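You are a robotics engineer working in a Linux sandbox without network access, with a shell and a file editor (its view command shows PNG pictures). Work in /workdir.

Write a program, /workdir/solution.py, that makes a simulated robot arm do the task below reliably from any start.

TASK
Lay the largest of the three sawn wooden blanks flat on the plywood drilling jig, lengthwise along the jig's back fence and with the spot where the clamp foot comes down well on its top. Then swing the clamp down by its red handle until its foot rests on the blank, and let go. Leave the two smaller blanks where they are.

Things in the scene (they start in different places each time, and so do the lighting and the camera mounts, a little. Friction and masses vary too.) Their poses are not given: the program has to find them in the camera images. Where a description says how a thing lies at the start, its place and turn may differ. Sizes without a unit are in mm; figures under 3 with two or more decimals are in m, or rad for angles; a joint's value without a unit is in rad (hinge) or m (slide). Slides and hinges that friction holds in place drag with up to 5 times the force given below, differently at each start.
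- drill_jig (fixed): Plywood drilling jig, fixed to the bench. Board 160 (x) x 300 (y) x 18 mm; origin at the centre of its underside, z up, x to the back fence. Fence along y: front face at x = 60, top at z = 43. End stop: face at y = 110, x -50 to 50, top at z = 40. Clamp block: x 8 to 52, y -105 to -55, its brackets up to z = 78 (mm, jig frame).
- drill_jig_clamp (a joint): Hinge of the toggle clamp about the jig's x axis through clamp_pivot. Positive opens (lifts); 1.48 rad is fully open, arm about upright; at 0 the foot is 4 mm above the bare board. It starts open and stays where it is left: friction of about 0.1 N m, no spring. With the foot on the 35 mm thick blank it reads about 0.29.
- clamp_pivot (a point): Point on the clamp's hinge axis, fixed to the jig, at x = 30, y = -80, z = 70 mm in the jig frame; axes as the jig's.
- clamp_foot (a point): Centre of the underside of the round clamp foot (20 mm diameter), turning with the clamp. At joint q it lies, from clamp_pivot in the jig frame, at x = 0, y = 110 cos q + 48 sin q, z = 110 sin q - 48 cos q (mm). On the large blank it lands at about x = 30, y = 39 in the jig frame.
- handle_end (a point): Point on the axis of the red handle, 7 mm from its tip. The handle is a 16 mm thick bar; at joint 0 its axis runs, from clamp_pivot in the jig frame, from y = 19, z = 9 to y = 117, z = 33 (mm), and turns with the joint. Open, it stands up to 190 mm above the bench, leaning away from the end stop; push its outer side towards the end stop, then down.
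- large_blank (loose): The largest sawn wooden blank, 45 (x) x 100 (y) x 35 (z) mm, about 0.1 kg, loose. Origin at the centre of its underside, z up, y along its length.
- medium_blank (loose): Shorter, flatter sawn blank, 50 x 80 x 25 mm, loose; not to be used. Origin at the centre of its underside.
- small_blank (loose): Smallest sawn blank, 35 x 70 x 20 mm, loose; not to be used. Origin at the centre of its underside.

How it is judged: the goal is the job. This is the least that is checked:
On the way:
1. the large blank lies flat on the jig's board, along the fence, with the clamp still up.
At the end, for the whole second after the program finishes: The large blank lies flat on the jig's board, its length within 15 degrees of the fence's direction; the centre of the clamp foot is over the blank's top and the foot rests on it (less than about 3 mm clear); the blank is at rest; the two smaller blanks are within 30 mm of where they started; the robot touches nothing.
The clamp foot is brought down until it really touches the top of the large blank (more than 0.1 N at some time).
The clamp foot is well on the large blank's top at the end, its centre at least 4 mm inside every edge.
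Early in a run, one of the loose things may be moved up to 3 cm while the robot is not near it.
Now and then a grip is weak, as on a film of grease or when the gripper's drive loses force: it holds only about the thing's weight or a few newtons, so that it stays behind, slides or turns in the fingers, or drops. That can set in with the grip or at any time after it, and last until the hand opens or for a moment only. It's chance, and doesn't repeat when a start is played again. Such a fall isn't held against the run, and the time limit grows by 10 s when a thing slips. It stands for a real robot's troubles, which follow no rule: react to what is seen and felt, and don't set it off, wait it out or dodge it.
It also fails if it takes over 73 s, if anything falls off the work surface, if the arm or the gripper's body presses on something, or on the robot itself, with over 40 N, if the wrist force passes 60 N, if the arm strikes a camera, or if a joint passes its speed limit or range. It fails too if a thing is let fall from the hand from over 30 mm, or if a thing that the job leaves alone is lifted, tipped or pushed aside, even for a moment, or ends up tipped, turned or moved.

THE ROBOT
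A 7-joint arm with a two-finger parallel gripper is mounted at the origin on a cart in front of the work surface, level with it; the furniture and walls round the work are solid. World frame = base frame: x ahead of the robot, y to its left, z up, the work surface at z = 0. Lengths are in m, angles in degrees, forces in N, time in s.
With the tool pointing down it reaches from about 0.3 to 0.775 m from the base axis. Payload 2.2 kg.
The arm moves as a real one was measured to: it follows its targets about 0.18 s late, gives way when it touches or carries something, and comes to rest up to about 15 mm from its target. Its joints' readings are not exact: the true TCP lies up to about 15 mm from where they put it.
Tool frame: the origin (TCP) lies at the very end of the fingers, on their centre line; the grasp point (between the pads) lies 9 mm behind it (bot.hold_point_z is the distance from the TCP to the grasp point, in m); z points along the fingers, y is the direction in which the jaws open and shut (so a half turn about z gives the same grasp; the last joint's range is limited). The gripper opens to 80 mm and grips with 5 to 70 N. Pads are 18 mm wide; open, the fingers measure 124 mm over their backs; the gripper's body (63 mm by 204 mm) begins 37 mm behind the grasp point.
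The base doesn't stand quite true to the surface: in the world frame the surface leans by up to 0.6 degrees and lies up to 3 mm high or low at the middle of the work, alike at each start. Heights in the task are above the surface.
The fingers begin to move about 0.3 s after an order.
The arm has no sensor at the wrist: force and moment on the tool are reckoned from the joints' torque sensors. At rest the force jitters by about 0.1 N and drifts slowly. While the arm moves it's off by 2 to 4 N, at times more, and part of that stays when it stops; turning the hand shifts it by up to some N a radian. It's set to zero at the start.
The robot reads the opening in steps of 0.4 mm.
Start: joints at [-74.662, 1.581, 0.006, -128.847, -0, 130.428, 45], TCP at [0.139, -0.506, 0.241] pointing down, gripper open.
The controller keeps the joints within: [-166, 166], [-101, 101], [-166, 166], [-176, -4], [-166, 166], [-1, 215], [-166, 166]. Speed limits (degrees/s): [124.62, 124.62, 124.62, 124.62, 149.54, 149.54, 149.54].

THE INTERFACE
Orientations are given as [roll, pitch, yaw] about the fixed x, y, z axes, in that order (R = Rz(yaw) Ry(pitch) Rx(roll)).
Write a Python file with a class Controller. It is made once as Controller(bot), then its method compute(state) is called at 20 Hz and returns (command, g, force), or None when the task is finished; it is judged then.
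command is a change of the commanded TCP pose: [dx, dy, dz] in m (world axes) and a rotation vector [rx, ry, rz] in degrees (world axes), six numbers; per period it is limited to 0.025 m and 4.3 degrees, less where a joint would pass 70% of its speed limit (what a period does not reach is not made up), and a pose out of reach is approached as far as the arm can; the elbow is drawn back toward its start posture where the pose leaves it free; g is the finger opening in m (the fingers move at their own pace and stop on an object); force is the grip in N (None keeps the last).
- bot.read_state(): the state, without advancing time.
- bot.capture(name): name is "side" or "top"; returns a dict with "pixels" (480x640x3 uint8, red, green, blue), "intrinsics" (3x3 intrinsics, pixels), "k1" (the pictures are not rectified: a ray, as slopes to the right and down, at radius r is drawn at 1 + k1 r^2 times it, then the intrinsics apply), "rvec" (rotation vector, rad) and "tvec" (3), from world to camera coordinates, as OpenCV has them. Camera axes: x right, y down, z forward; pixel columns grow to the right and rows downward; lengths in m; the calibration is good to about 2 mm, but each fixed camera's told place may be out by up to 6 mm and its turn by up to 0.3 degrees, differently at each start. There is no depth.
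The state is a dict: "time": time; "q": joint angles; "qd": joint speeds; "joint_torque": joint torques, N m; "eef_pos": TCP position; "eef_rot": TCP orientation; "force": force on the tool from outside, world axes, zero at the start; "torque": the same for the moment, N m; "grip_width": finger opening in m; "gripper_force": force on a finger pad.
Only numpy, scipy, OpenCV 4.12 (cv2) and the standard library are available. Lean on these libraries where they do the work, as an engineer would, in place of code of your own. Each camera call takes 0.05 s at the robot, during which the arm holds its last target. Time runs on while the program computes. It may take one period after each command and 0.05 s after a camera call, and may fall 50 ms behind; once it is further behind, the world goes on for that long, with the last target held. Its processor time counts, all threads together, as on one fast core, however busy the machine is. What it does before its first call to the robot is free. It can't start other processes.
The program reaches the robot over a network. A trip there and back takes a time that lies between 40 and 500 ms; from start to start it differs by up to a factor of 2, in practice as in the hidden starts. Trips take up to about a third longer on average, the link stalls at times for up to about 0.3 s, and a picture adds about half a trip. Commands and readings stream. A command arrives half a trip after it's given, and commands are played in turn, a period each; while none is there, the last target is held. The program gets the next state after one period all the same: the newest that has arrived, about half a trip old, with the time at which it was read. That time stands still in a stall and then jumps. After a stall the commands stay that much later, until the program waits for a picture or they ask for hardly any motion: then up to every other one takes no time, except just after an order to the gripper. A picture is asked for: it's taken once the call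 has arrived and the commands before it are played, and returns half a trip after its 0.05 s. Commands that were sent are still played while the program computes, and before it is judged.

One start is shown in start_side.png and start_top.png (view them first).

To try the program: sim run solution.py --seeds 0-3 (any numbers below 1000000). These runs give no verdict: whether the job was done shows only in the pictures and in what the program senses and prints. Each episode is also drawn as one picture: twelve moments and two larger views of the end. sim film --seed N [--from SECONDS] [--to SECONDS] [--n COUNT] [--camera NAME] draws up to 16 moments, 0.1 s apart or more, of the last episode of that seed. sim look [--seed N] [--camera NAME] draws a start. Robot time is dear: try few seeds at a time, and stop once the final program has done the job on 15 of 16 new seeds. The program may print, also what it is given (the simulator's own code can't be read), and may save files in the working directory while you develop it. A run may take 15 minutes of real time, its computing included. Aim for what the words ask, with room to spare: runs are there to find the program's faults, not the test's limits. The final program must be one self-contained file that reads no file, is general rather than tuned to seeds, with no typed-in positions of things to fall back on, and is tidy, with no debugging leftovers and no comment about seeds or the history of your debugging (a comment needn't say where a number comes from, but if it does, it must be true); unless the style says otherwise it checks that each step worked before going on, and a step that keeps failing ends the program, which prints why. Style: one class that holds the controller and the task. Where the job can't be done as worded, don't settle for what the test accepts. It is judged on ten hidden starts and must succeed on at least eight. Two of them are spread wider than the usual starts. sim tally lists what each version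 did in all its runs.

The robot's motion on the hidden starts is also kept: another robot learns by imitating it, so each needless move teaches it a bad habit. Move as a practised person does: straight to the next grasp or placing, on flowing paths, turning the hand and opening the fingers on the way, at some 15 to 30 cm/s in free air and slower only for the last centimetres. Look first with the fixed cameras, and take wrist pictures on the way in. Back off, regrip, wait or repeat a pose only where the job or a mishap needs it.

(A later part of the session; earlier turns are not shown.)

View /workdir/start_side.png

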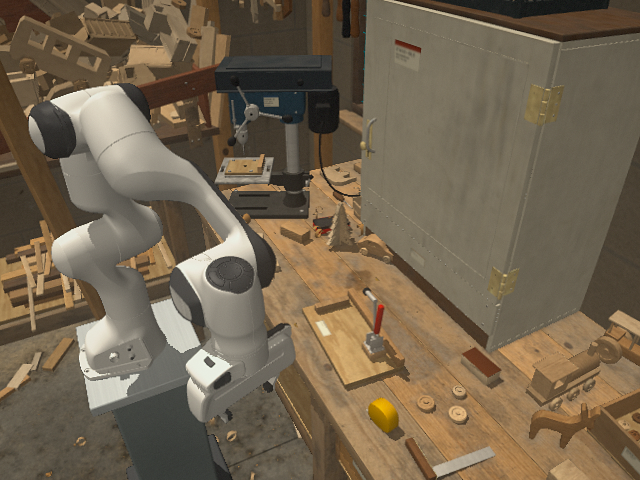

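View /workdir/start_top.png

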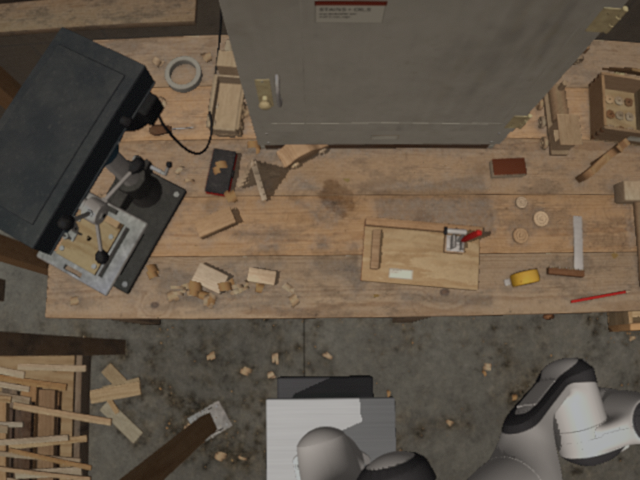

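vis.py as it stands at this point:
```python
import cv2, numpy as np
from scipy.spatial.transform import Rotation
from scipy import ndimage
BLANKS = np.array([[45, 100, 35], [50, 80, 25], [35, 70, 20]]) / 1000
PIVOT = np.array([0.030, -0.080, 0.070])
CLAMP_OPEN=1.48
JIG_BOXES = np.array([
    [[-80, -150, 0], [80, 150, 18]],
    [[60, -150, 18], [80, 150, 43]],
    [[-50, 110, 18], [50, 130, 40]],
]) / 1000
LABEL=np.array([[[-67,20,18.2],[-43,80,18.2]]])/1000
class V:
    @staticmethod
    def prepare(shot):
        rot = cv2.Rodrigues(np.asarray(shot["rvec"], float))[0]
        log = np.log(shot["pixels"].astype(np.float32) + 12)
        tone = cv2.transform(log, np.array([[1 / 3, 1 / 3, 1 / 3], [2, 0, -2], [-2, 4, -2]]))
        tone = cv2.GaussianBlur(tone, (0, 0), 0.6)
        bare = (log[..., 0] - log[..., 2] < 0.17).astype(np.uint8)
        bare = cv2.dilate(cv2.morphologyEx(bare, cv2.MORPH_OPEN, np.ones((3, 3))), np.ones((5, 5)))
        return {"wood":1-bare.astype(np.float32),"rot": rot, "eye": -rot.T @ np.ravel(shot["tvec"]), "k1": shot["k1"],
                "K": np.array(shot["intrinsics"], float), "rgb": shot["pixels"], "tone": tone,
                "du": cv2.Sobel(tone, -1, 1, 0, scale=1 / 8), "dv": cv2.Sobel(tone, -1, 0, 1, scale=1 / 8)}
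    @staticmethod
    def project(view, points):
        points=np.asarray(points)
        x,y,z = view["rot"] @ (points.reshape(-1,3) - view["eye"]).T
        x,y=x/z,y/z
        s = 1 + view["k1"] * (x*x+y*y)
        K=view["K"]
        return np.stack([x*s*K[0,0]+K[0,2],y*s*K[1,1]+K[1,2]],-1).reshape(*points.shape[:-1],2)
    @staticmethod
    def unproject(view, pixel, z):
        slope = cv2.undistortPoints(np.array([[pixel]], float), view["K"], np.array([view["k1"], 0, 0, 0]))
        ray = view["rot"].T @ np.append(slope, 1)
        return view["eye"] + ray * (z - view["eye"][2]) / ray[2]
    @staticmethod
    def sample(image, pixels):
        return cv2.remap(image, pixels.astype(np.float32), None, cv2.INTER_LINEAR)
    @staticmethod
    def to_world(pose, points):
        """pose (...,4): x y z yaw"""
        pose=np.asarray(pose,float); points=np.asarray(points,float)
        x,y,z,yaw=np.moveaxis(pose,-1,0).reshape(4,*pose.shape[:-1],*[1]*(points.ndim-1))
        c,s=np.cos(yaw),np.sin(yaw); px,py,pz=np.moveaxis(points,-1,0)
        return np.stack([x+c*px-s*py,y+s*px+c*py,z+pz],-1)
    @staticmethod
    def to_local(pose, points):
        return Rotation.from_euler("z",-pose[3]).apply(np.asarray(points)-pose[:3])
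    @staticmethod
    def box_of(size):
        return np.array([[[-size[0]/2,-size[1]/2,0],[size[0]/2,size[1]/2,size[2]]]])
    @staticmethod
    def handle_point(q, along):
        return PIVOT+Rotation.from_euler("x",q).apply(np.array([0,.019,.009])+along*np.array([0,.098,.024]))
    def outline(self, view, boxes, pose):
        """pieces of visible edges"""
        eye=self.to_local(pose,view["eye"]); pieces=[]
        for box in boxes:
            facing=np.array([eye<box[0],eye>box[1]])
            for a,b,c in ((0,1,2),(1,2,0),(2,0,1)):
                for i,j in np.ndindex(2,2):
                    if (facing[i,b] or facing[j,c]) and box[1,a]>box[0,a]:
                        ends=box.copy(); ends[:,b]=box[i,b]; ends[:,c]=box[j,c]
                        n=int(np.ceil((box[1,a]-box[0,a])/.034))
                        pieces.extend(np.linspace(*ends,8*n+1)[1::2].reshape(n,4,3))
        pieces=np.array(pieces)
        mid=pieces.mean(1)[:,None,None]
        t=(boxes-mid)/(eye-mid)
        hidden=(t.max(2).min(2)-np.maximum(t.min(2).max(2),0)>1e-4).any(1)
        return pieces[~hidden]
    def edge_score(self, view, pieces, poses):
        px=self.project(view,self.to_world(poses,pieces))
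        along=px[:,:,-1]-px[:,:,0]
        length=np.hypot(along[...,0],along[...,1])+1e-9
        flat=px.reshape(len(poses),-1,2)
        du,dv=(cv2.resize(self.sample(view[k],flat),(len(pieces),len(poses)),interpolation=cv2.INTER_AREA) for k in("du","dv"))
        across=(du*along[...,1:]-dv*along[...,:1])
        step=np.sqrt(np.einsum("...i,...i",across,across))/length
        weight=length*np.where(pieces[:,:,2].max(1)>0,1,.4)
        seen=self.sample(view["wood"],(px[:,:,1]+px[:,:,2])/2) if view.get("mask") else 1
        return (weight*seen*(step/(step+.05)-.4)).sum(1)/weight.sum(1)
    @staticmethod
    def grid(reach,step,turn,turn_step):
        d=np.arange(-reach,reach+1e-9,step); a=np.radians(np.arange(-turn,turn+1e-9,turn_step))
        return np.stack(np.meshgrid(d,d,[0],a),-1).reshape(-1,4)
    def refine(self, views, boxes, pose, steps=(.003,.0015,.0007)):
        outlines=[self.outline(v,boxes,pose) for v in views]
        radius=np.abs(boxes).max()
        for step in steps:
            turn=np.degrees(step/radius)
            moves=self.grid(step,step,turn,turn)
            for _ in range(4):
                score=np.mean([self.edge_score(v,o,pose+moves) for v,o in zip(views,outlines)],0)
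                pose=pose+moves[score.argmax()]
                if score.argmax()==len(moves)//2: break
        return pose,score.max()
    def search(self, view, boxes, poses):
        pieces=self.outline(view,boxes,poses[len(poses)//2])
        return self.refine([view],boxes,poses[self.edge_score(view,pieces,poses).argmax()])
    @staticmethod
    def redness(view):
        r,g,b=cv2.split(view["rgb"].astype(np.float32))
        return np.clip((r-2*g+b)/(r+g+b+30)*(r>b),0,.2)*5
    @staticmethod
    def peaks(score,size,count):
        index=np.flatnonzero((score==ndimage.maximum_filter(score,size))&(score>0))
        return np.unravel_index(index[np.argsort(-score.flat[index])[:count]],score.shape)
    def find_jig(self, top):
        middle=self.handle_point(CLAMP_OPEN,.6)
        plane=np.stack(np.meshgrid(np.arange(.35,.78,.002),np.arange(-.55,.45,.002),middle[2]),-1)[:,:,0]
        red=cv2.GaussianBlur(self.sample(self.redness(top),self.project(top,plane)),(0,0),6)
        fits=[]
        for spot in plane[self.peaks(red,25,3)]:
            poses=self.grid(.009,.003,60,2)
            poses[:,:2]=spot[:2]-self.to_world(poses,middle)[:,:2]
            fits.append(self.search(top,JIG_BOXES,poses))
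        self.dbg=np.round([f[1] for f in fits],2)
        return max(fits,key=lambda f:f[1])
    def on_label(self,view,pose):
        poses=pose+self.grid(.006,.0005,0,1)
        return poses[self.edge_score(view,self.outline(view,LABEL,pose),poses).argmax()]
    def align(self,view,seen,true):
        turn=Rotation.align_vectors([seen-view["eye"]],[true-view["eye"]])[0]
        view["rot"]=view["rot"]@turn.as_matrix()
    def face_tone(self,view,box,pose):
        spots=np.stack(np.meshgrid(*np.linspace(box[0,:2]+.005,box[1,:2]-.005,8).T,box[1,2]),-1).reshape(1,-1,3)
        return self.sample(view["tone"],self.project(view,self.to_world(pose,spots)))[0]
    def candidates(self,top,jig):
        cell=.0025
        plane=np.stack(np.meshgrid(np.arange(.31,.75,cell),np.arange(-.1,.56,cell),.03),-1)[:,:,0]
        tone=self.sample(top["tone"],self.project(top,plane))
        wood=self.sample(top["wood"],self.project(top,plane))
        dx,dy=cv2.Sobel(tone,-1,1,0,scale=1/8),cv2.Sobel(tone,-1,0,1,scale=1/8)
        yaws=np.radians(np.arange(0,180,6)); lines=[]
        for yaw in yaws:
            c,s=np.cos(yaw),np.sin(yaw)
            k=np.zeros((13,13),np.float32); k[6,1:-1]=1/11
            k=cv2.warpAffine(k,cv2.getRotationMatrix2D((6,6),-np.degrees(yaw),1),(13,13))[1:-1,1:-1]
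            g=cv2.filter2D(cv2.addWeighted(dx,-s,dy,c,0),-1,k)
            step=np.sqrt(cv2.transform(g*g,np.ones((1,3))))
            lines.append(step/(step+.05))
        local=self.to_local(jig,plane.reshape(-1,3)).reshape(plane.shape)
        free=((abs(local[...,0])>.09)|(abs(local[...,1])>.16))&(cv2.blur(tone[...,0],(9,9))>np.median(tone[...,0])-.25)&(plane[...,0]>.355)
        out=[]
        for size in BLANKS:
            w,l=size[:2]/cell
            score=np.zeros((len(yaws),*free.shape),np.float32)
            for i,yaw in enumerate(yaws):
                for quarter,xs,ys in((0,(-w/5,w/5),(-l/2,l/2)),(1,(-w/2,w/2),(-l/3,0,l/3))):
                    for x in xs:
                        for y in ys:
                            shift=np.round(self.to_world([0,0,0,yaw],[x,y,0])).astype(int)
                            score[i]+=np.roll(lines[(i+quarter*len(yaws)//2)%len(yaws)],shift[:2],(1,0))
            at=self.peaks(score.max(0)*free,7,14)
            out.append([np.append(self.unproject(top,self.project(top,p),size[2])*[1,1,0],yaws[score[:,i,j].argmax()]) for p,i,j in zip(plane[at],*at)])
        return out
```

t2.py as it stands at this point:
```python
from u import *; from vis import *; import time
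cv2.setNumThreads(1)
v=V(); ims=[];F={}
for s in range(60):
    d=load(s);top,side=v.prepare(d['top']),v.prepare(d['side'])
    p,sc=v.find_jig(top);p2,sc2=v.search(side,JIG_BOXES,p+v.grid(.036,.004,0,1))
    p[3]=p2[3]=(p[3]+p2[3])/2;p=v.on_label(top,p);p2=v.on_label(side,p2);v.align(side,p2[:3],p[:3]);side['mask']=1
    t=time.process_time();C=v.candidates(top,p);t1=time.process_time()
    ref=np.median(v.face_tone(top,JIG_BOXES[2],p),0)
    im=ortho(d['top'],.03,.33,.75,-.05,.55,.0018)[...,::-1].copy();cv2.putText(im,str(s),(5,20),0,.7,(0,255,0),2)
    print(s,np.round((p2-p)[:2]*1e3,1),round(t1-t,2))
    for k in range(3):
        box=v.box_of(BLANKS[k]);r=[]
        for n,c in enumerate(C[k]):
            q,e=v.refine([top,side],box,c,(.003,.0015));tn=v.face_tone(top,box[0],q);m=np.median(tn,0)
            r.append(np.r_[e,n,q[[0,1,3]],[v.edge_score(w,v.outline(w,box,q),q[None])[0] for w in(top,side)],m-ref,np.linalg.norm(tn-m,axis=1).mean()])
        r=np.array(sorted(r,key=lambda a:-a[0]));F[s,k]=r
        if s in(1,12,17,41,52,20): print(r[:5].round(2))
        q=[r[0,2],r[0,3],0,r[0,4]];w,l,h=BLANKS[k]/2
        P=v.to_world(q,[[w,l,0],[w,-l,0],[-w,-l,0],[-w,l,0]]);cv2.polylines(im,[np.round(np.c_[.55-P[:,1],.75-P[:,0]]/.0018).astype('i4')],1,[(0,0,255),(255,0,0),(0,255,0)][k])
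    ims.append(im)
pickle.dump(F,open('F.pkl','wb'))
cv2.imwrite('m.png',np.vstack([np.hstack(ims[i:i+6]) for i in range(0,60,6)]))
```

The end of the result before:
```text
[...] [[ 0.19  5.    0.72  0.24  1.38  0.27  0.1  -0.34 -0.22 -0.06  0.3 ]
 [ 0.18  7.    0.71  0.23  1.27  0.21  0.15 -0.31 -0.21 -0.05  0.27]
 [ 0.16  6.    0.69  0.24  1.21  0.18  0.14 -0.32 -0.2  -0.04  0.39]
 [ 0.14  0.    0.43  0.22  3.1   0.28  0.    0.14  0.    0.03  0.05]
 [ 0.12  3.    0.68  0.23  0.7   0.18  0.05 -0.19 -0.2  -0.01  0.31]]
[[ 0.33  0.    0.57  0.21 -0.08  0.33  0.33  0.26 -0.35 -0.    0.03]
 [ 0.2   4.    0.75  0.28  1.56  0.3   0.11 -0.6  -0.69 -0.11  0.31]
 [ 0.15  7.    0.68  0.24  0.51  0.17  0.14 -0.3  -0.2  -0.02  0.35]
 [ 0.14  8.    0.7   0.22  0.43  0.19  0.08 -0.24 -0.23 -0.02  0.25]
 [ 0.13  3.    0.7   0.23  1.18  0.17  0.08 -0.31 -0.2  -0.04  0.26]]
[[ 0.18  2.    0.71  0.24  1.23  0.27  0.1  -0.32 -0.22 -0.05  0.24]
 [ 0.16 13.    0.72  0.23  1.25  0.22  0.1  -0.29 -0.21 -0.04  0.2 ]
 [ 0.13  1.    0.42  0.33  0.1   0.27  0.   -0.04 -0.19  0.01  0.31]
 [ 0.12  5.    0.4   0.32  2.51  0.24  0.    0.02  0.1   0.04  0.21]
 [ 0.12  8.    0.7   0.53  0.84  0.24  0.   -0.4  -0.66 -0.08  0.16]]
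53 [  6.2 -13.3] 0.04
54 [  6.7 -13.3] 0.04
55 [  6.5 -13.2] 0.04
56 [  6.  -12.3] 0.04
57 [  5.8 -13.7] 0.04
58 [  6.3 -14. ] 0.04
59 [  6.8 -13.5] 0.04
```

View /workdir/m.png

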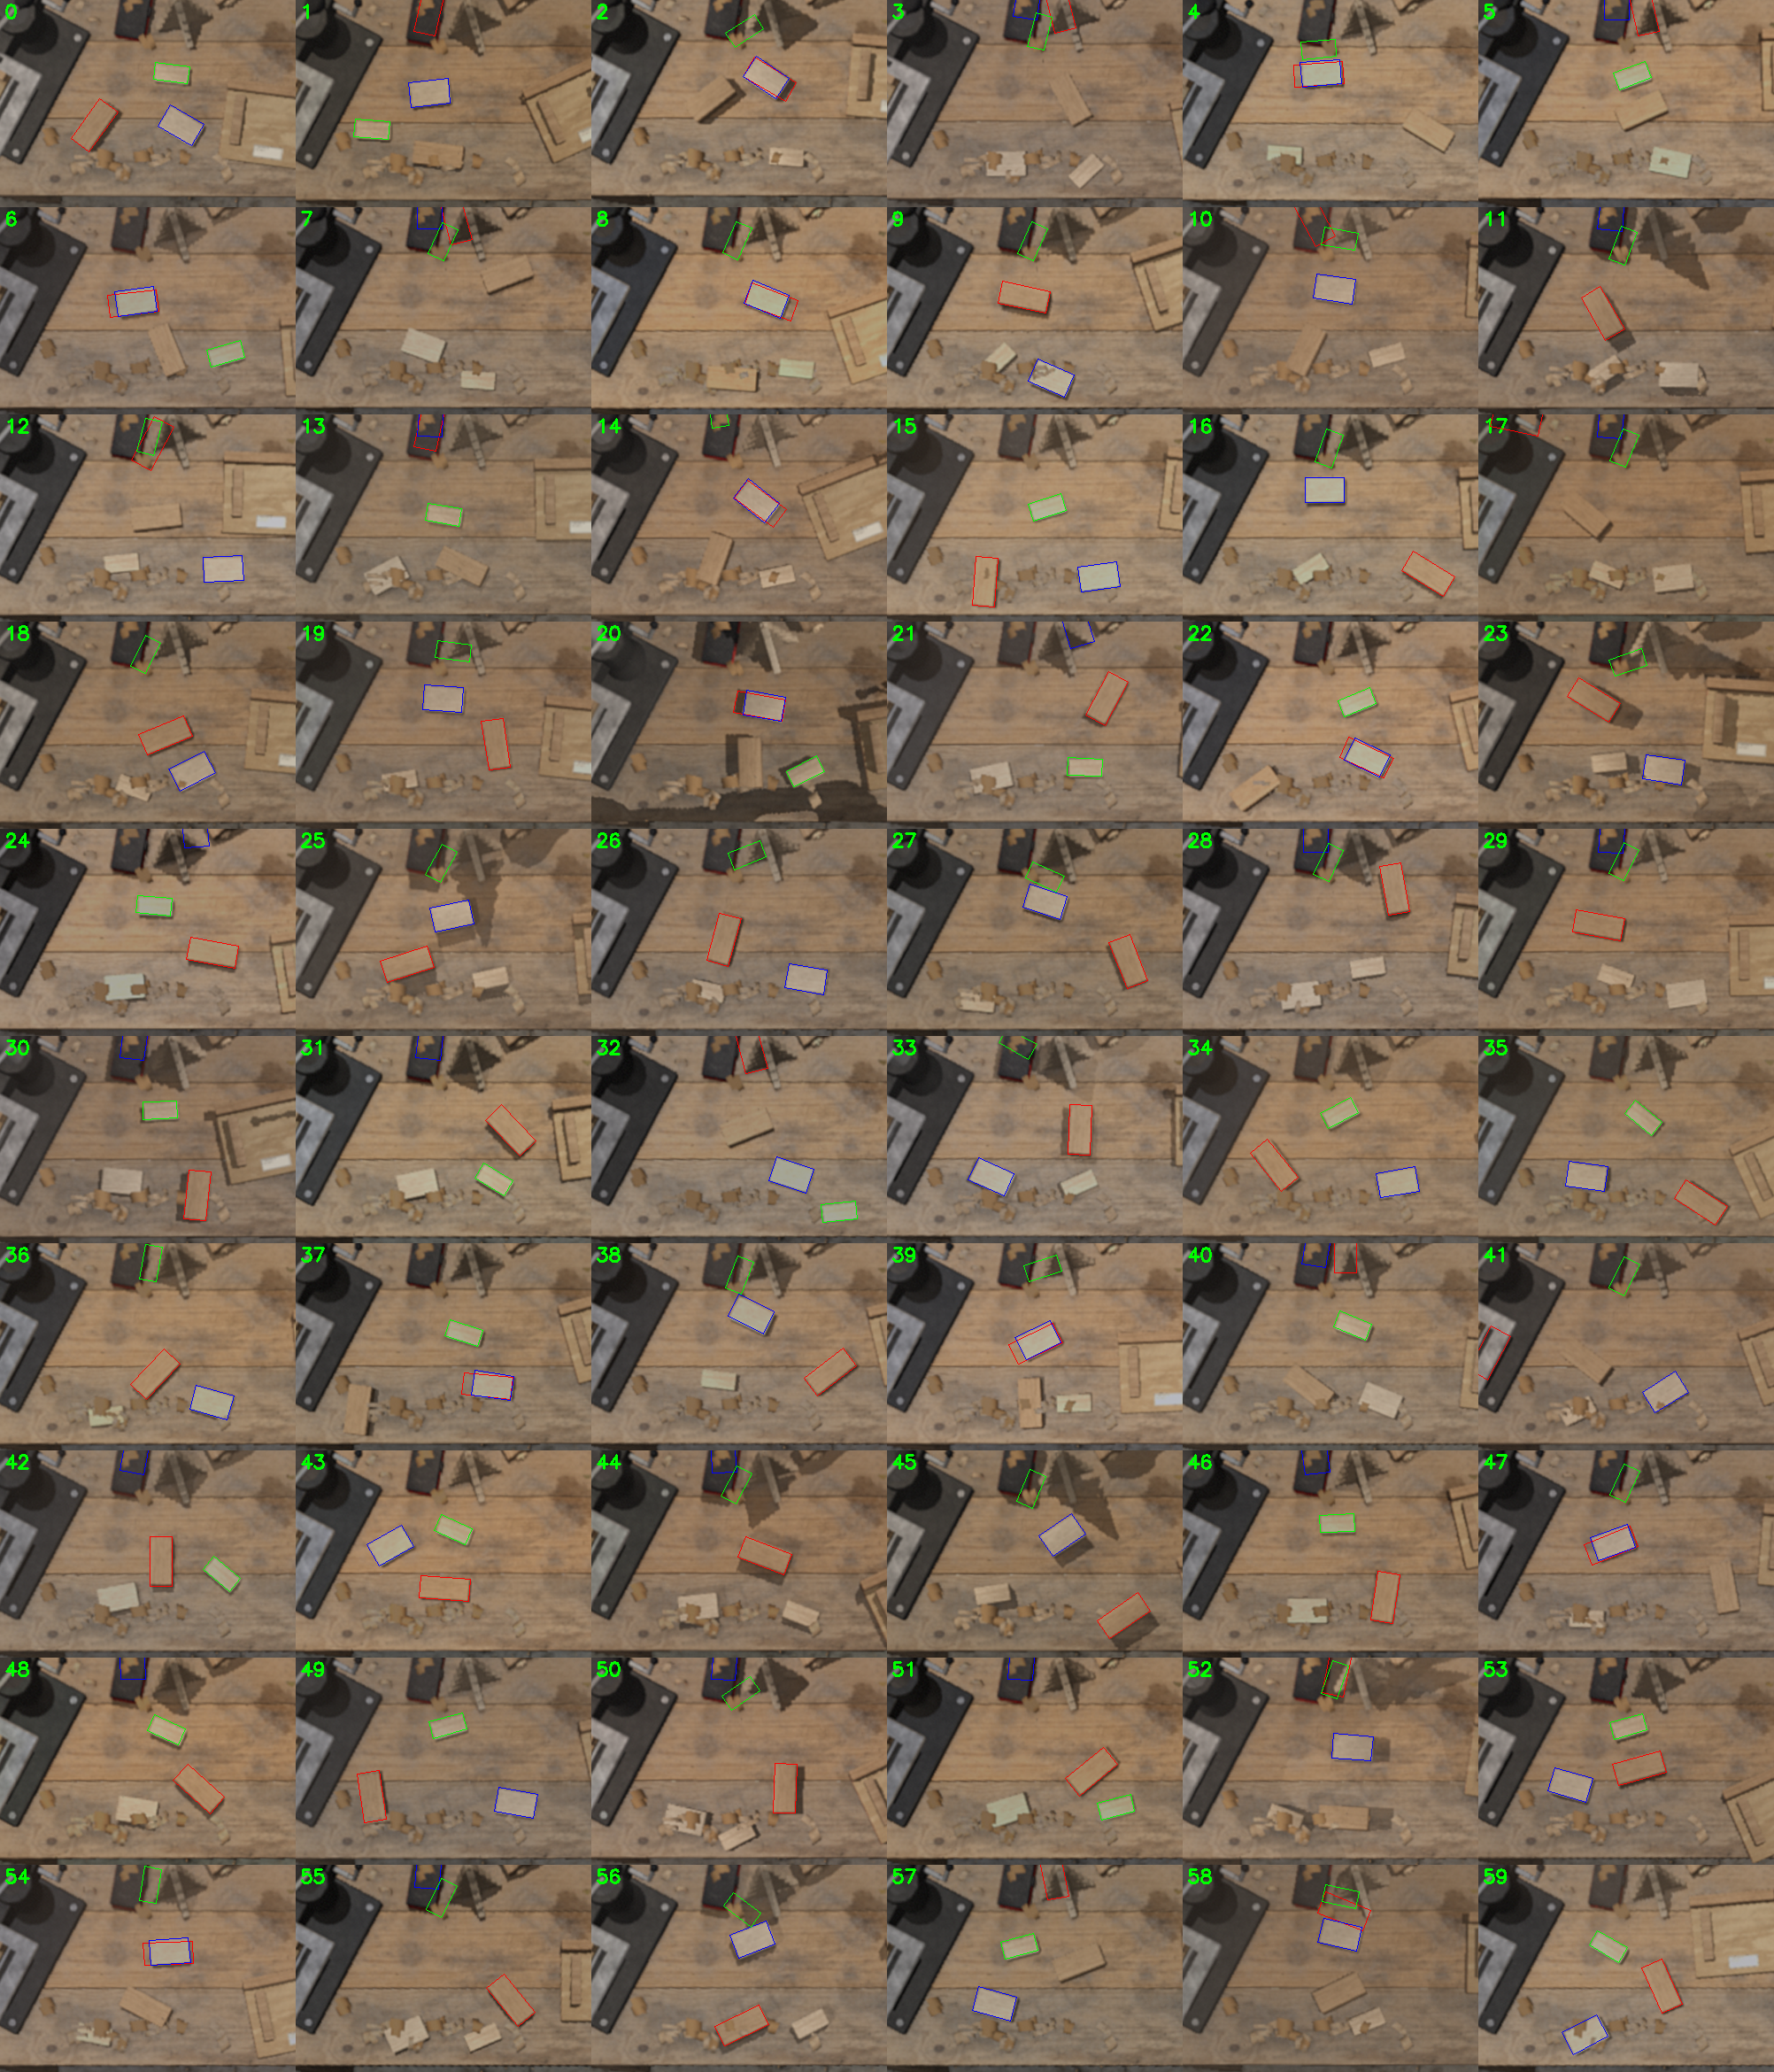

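```bash
cd /workdir; python3 - <<'E'
s=open('vis.py').read()
s=s.replace("class V:","""TONES=np.array([[.06,0,.02],[.25,-.36,.08],[.23,-.26,.08]])
TONE_SPREAD=np.array([[.16,.13,.1],[.14,.2,.3],[.14,.2,.3]])
class V:
    def likeness(self,tone,k):
        return np.exp(-.5*(((tone-self.ref-TONES[k])/TONE_SPREAD[k])**2).sum(-1))""")
s=s.replace("for size in BLANKS:","for kind,size in enumerate(BLANKS):\n            like=cv2.blur(self.likeness(tone,kind).astype(np.float32),(5,5))")
s=s.replace('''shift[:2],(1,0))
''','''shift[:2],(1,0))+.7*np.roll(like,np.round(shift[:2]*.65).astype(int),(1,0))
''').replace("*free,7,14","*free,7,8")
s=s.replace("&(cv2.blur(tone[...,0],(9,9))>np.median(tone[...,0])-.25)","")
open('vis.py','w').write(s)
s=open('t2.py').read()
s=s.replace("    t=time","    v.ref=np.median(v.face_tone(top,JIG_BOXES[2],p),0);t=time")
s=s.replace("r.append(np.r_[e,n,","seen=v.sample(side['wood'],v.project(side,v.to_world(q,v.outline(side,box,q)))).mean();lk=v.likeness(tn,k).mean();r.append(np.r_[2*e/(1+seen)+.3*lk,n,").replace("np.linalg.norm(tn-m,axis=1).mean()","seen,lk")
s=s.replace("if s in(1,12,17,41,52,20): print(r[:5].round(2))","o=r[np.hypot(*(r[:,2:4]-r[0,2:4]).T)>.02]\n        if k==0 or r[0,0]-o[0,0]<.1: print(s,k,r[0].round(2),o[0,[0,2,3]].round(2))").replace("    print(s,np.round((p2","    #")
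open('t2.py','w').write(s)
E
OMP_NUM_THREADS=1 python3 t2.py
```

View /workdir/m.png

```text
0 0 [0.52 0.   0.5  0.36 0.94 0.24 0.11 0.07 0.01 0.03 0.53 0.98] [0.35 0.53 0.37]
1 0 [0.59 0.   0.44 0.26 3.01 0.33 0.02 0.06 0.01 0.03 0.07 0.91] [0.33 0.53 0.36]
2 0 [0.5  0.   0.55 0.31 0.66 0.23 0.19 0.07 0.01 0.03 1.   0.97] [0.36 0.53 0.4 ]
3 0 [0.47 0.   0.55 0.18 2.09 0.12 0.24 0.07 0.02 0.03 1.   0.98] [0.35 0.53 0.39]
4 0 [ 0.52  0.    0.49  0.05  2.62  0.2   0.32  0.07 -0.02  0.06  1.    0.86] [0.35 0.62 0.2 ]
4 2 [ 0.36  0.    0.44  0.35  2.99  0.25  0.    0.17 -0.43  0.17  0.    0.38] [0.27 0.61 0.25]
5 0 [ 0.51  1.    0.53  0.22  0.42  0.22  0.36  0.06 -0.05  0.08  1.    0.74] [0.35 0.64 0.19]
6 0 [0.55 0.   0.46 0.21 1.99 0.25 0.09 0.07 0.01 0.02 0.33 0.98] [0.42 0.49 0.22]
7 0 [0.55 0.   0.61 0.12 0.39 0.19 0.31 0.07 0.01 0.03 1.   0.98] [0.35 0.53 0.4 ]
8 0 [ 0.5   1.    0.4   0.26  3.07  0.3   0.    0.06 -0.06  0.08  0.    0.66] [0.34 0.52 0.39]
8 2 [ 0.37  0.    0.42  0.14  3.04  0.36  0.07  0.19 -0.5   0.24  0.72  0.4 ] [0.33 0.36 0.26]
9 0 [0.56 0.   0.57 0.27 2.93 0.27 0.26 0.07 0.01 0.03 1.   0.97] [0.36 0.59 0.24]
9 2 [ 0.44  0.    0.4   0.22  2.78  0.24  0.    0.24 -0.43  0.06  0.    0.64] [0.39 0.44 0.33]
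10 0 [0.47 0.   0.46 0.3  1.14 0.2  0.06 0.06 0.01 0.02 0.54 0.98] [0.3  0.51 0.28]
10 2 [ 0.43  0.    0.45  0.14  0.27  0.24  0.04  0.23 -0.24  0.01  1.    0.94] [0.35 0.58 0.25]
11 0 [0.5  0.   0.53 0.3  2.09 0.24 0.13 0.08 0.01 0.03 0.73 0.94] [0.31 0.61 0.23]
11 2 [ 0.49  1.    0.42  0.3   0.52  0.3   0.    0.21 -0.22  0.01  0.    0.63] [0.4  0.41 0.14]
12 0 [0.57 0.   0.54 0.23 0.1  0.21 0.35 0.07 0.   0.02 1.   0.98] [0.35 0.57 0.21]
13 0 [0.56 0.   0.44 0.21 2.75 0.24 0.17 0.07 0.01 0.02 0.53 0.98] [0.31 0.53 0.39]
14 0 [0.52 0.   0.46 0.3  1.23 0.23 0.12 0.06 0.01 0.02 0.5  0.94] [0.38 0.48 0.29]
15 0 [ 0.57  0.    0.41  0.35  1.5   0.3   0.08  0.05 -0.02  0.05  0.22  0.85] [0.33 0.53 0.39]
16 0 [0.63 0.   0.43 0.05 2.59 0.28 0.39 0.07 0.   0.03 1.   0.99] [0.33 0.52 0.41]
17 0 [0.52 0.   0.55 0.33 2.45 0.14 0.3  0.06 0.01 0.02 0.96 0.97] [0.36 0.52 0.35]
17 2 [ 0.49  0.    0.43  0.29  2.78  0.3   0.    0.22 -0.24  0.07  0.    0.64] [0.43 0.41 0.15]
18 0 [0.55 0.   0.52 0.21 0.39 0.24 0.27 0.07 0.01 0.03 0.93 0.98] [0.33 0.53 0.39]
18 2 [ 0.41  0.    0.42  0.28  2.72  0.21  0.    0.24 -0.24  0.01  0.    0.67] [0.37 0.42 0.32]
19 0 [0.55 0.   0.5  0.14 1.72 0.21 0.23 0.07 0.01 0.02 0.72 0.98] [0.31 0.53 0.4 ]
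19 2 [ 0.37  0.    0.59  0.25  2.99  0.07  0.16  0.26 -0.35 -0.01  1.    0.84] [0.33 0.43 0.34]
20 0 [0.49 0.   0.46 0.23 1.62 0.29 0.01 0.08 0.02 0.02 0.4  0.93] [0.34 0.63 0.2 ]
21 0 [0.54 0.   0.59 0.1  1.08 0.22 0.28 0.06 0.01 0.02 1.   0.98] [0.32 0.59 0.14]
22 0 [ 0.58  0.    0.41  0.4   0.63  0.32  0.    0.06 -0.01  0.04  0.    0.86] [0.34 0.53 0.4 ]
23 0 [0.56 0.   0.59 0.32 2.59 0.22 0.3  0.07 0.01 0.03 0.88 0.95] [0.38 0.62 0.25]
24 0 [ 0.49  1.    0.5   0.12  2.96  0.29  0.36  0.06 -0.08  0.11  1.    0.56] [0.34 0.53 0.4 ]
25 0 [0.57 0.   0.48 0.32 0.31 0.29 0.11 0.06 0.   0.02 0.43 0.98] [0.29 0.54 0.41]
26 0 [0.56 0.   0.53 0.28 1.3  0.25 0.23 0.06 0.01 0.02 0.77 0.97] [0.35 0.51 0.31]
26 2 [ 0.42  1.    0.42  0.32 -0.04  0.26  0.    0.16 -0.21  0.01  0.    0.52] [0.34 0.42 0.29]
27 0 [0.59 0.   0.48 0.06 1.94 0.25 0.34 0.08 0.01 0.02 1.   0.97] [0.34 0.53 0.39]
27 2 [ 0.38  0.    0.4   0.37  2.68  0.16  0.    0.21 -0.27  0.01  0.    0.76] [0.36 0.6  0.23]
28 0 [0.6  0.   0.63 0.12 1.75 0.28 0.32 0.08 0.01 0.03 1.   0.98] [0.33 0.53 0.39]
28 1 [ 0.45  0.    0.41  0.32  0.1   0.25  0.    0.24 -0.35 -0.01  0.    0.65] [0.37 0.42 0.3 ]
29 0 [0.53 0.   0.55 0.31 2.96 0.21 0.27 0.07 0.01 0.03 1.   0.97] [0.35 0.52 0.39]
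30 0 [0.57 0.   0.43 0.15 1.47 0.3  0.06 0.07 0.01 0.02 0.29 0.98] [0.3  0.62 0.14]
31 0 [0.55 0.   0.56 0.11 2.33 0.2  0.3  0.07 0.01 0.03 1.   0.99] [0.35 0.56 0.08]
32 0 [ 0.52  1.    0.56  0.24  0.39  0.19  0.3   0.07 -0.02  0.05  1.    0.9 ] [0.37 0.6  0.21]
33 0 [0.5  0.   0.56 0.16 1.54 0.23 0.19 0.07 0.01 0.03 1.   0.97] [0.32 0.53 0.4 ]
34 0 [0.55 0.   0.49 0.36 2.26 0.17 0.32 0.06 0.01 0.02 0.88 0.97] [0.31 0.63 0.24]
35 0 [0.61 0.   0.41 0.1  2.57 0.28 0.22 0.06 0.01 0.02 0.62 0.99] [0.34 0.53 0.4 ]
36 0 [0.55 0.   0.48 0.24 0.81 0.25 0.18 0.07 0.   0.02 0.67 0.98] [0.34 0.53 0.4 ]
37 0 [0.6  0.   0.41 0.42 1.44 0.32 0.02 0.07 0.01 0.03 0.09 0.98] [0.35 0.53 0.4 ]
38 0 [0.61 0.   0.49 0.06 0.66 0.24 0.38 0.07 0.01 0.02 1.   0.98] [0.34 0.53 0.39]
39 0 [0.56 0.   0.43 0.26 1.62 0.33 0.04 0.07 0.01 0.03 0.2  0.86] [0.35 0.47 0.26]
40 0 [0.51 0.   0.46 0.29 2.51 0.24 0.06 0.06 0.02 0.02 0.24 0.9 ] [ 0.4   0.58 -0.07]
41 0 [0.48 0.   0.51 0.33 2.51 0.09 0.24 0.08 0.02 0.03 0.79 0.97] [0.33 0.53 0.4 ]
41 2 [ 0.37  0.    0.45  0.16  0.59  0.1   0.11  0.26 -0.34 -0.    0.6   0.81] [0.35 0.41 0.35]
42 0 [0.55 0.   0.52 0.22 1.57 0.22 0.19 0.07 0.01 0.02 0.57 0.97] [0.34 0.52 0.39]
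43 0 [0.55 0.   0.47 0.25 3.07 0.29 0.05 0.07 0.01 0.03 0.33 0.98] [0.33 0.55 0.41]
44 0 [0.51 0.   0.54 0.2  2.77 0.22 0.23 0.07 0.02 0.03 1.   0.96] [0.34 0.53 0.39]
45 0 [0.58 0.   0.41 0.07 0.6  0.3  0.19 0.07 0.02 0.03 0.66 0.94] [0.35 0.53 0.39]
46 0 [0.59 0.   0.45 0.14 1.41 0.28 0.13 0.07 0.02 0.03 0.38 0.96] [0.35 0.52 0.4 ]
46 1 [ 0.49  0.    0.43  0.29  0.    0.31  0.    0.23 -0.44  0.09  0.    0.61] [0.41 0.43 0.32]
47 0 [0.57 0.   0.47 0.05 1.75 0.21 0.35 0.08 0.01 0.03 1.   0.98] [0.35 0.53 0.39]
47 2 [ 0.38  0.    0.56  0.27  0.42  0.11  0.17  0.27 -0.37 -0.    1.    0.78] [0.38 0.42 0.33]
48 0 [0.6  0.   0.48 0.15 2.41 0.28 0.28 0.07 0.   0.03 0.85 0.98] [0.36 0.53 0.4 ]
49 0 [0.57 0.   0.47 0.39 1.74 0.26 0.14 0.06 0.01 0.02 0.37 0.93] [0.38 0.51 0.4 ]
50 0 [0.61 0.   0.49 0.16 1.54 0.3  0.25 0.07 0.01 0.03 0.71 0.95] [0.33 0.53 0.4 ]
50 1 [ 0.41  0.    0.42  0.36  2.89  0.24  0.02  0.17 -0.3   0.01  0.1   0.58] [0.4  0.4  0.25]
51 0 [ 0.56  0.    0.52  0.13  0.69  0.28  0.34  0.07 -0.01  0.05  1.    0.84] [0.34 0.52 0.41]
52 0 [0.52 0.   0.43 0.22 3.1  0.28 0.   0.14 0.   0.03 0.   0.78] [0.33 0.53 0.39]
52 2 [ 0.34  3.    0.43  0.35  2.77  0.18  0.03  0.14 -0.16  0.02  0.14  0.51] [0.33 0.56 0.21]
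53 0 [0.57 0.   0.53 0.22 0.27 0.24 0.3  0.07 0.01 0.03 1.   0.98] [0.33 0.52 0.27]
54 0 [0.53 0.   0.46 0.26 2.68 0.24 0.05 0.07 0.01 0.02 0.29 0.98] [0.34 0.53 0.4 ]
54 2 [ 0.38  0.    0.57  0.21  0.1   0.11  0.19  0.23 -0.41  0.06  1.    0.75] [0.34 0.41 0.36]
55 0 [0.6  0.   0.48 0.11 2.26 0.26 0.34 0.07 0.01 0.03 0.98 0.98] [0.37 0.53 0.39]
56 0 [0.61 0.   0.42 0.24 0.45 0.34 0.06 0.07 0.01 0.03 0.14 0.86] [0.33 0.53 0.39]
57 0 [0.54 0.   0.55 0.16 0.37 0.22 0.28 0.07 0.02 0.03 1.   0.97] [0.33 0.52 0.4 ]
58 0 [0.5  0.   0.49 0.23 0.45 0.23 0.12 0.07 0.01 0.02 0.7  0.98] [0.31 0.53 0.4 ]
59 0 [0.58 0.   0.5  0.18 1.99 0.26 0.29 0.08 0.01 0.03 0.93 0.97] [0.35 0.53 0.4 ]
```

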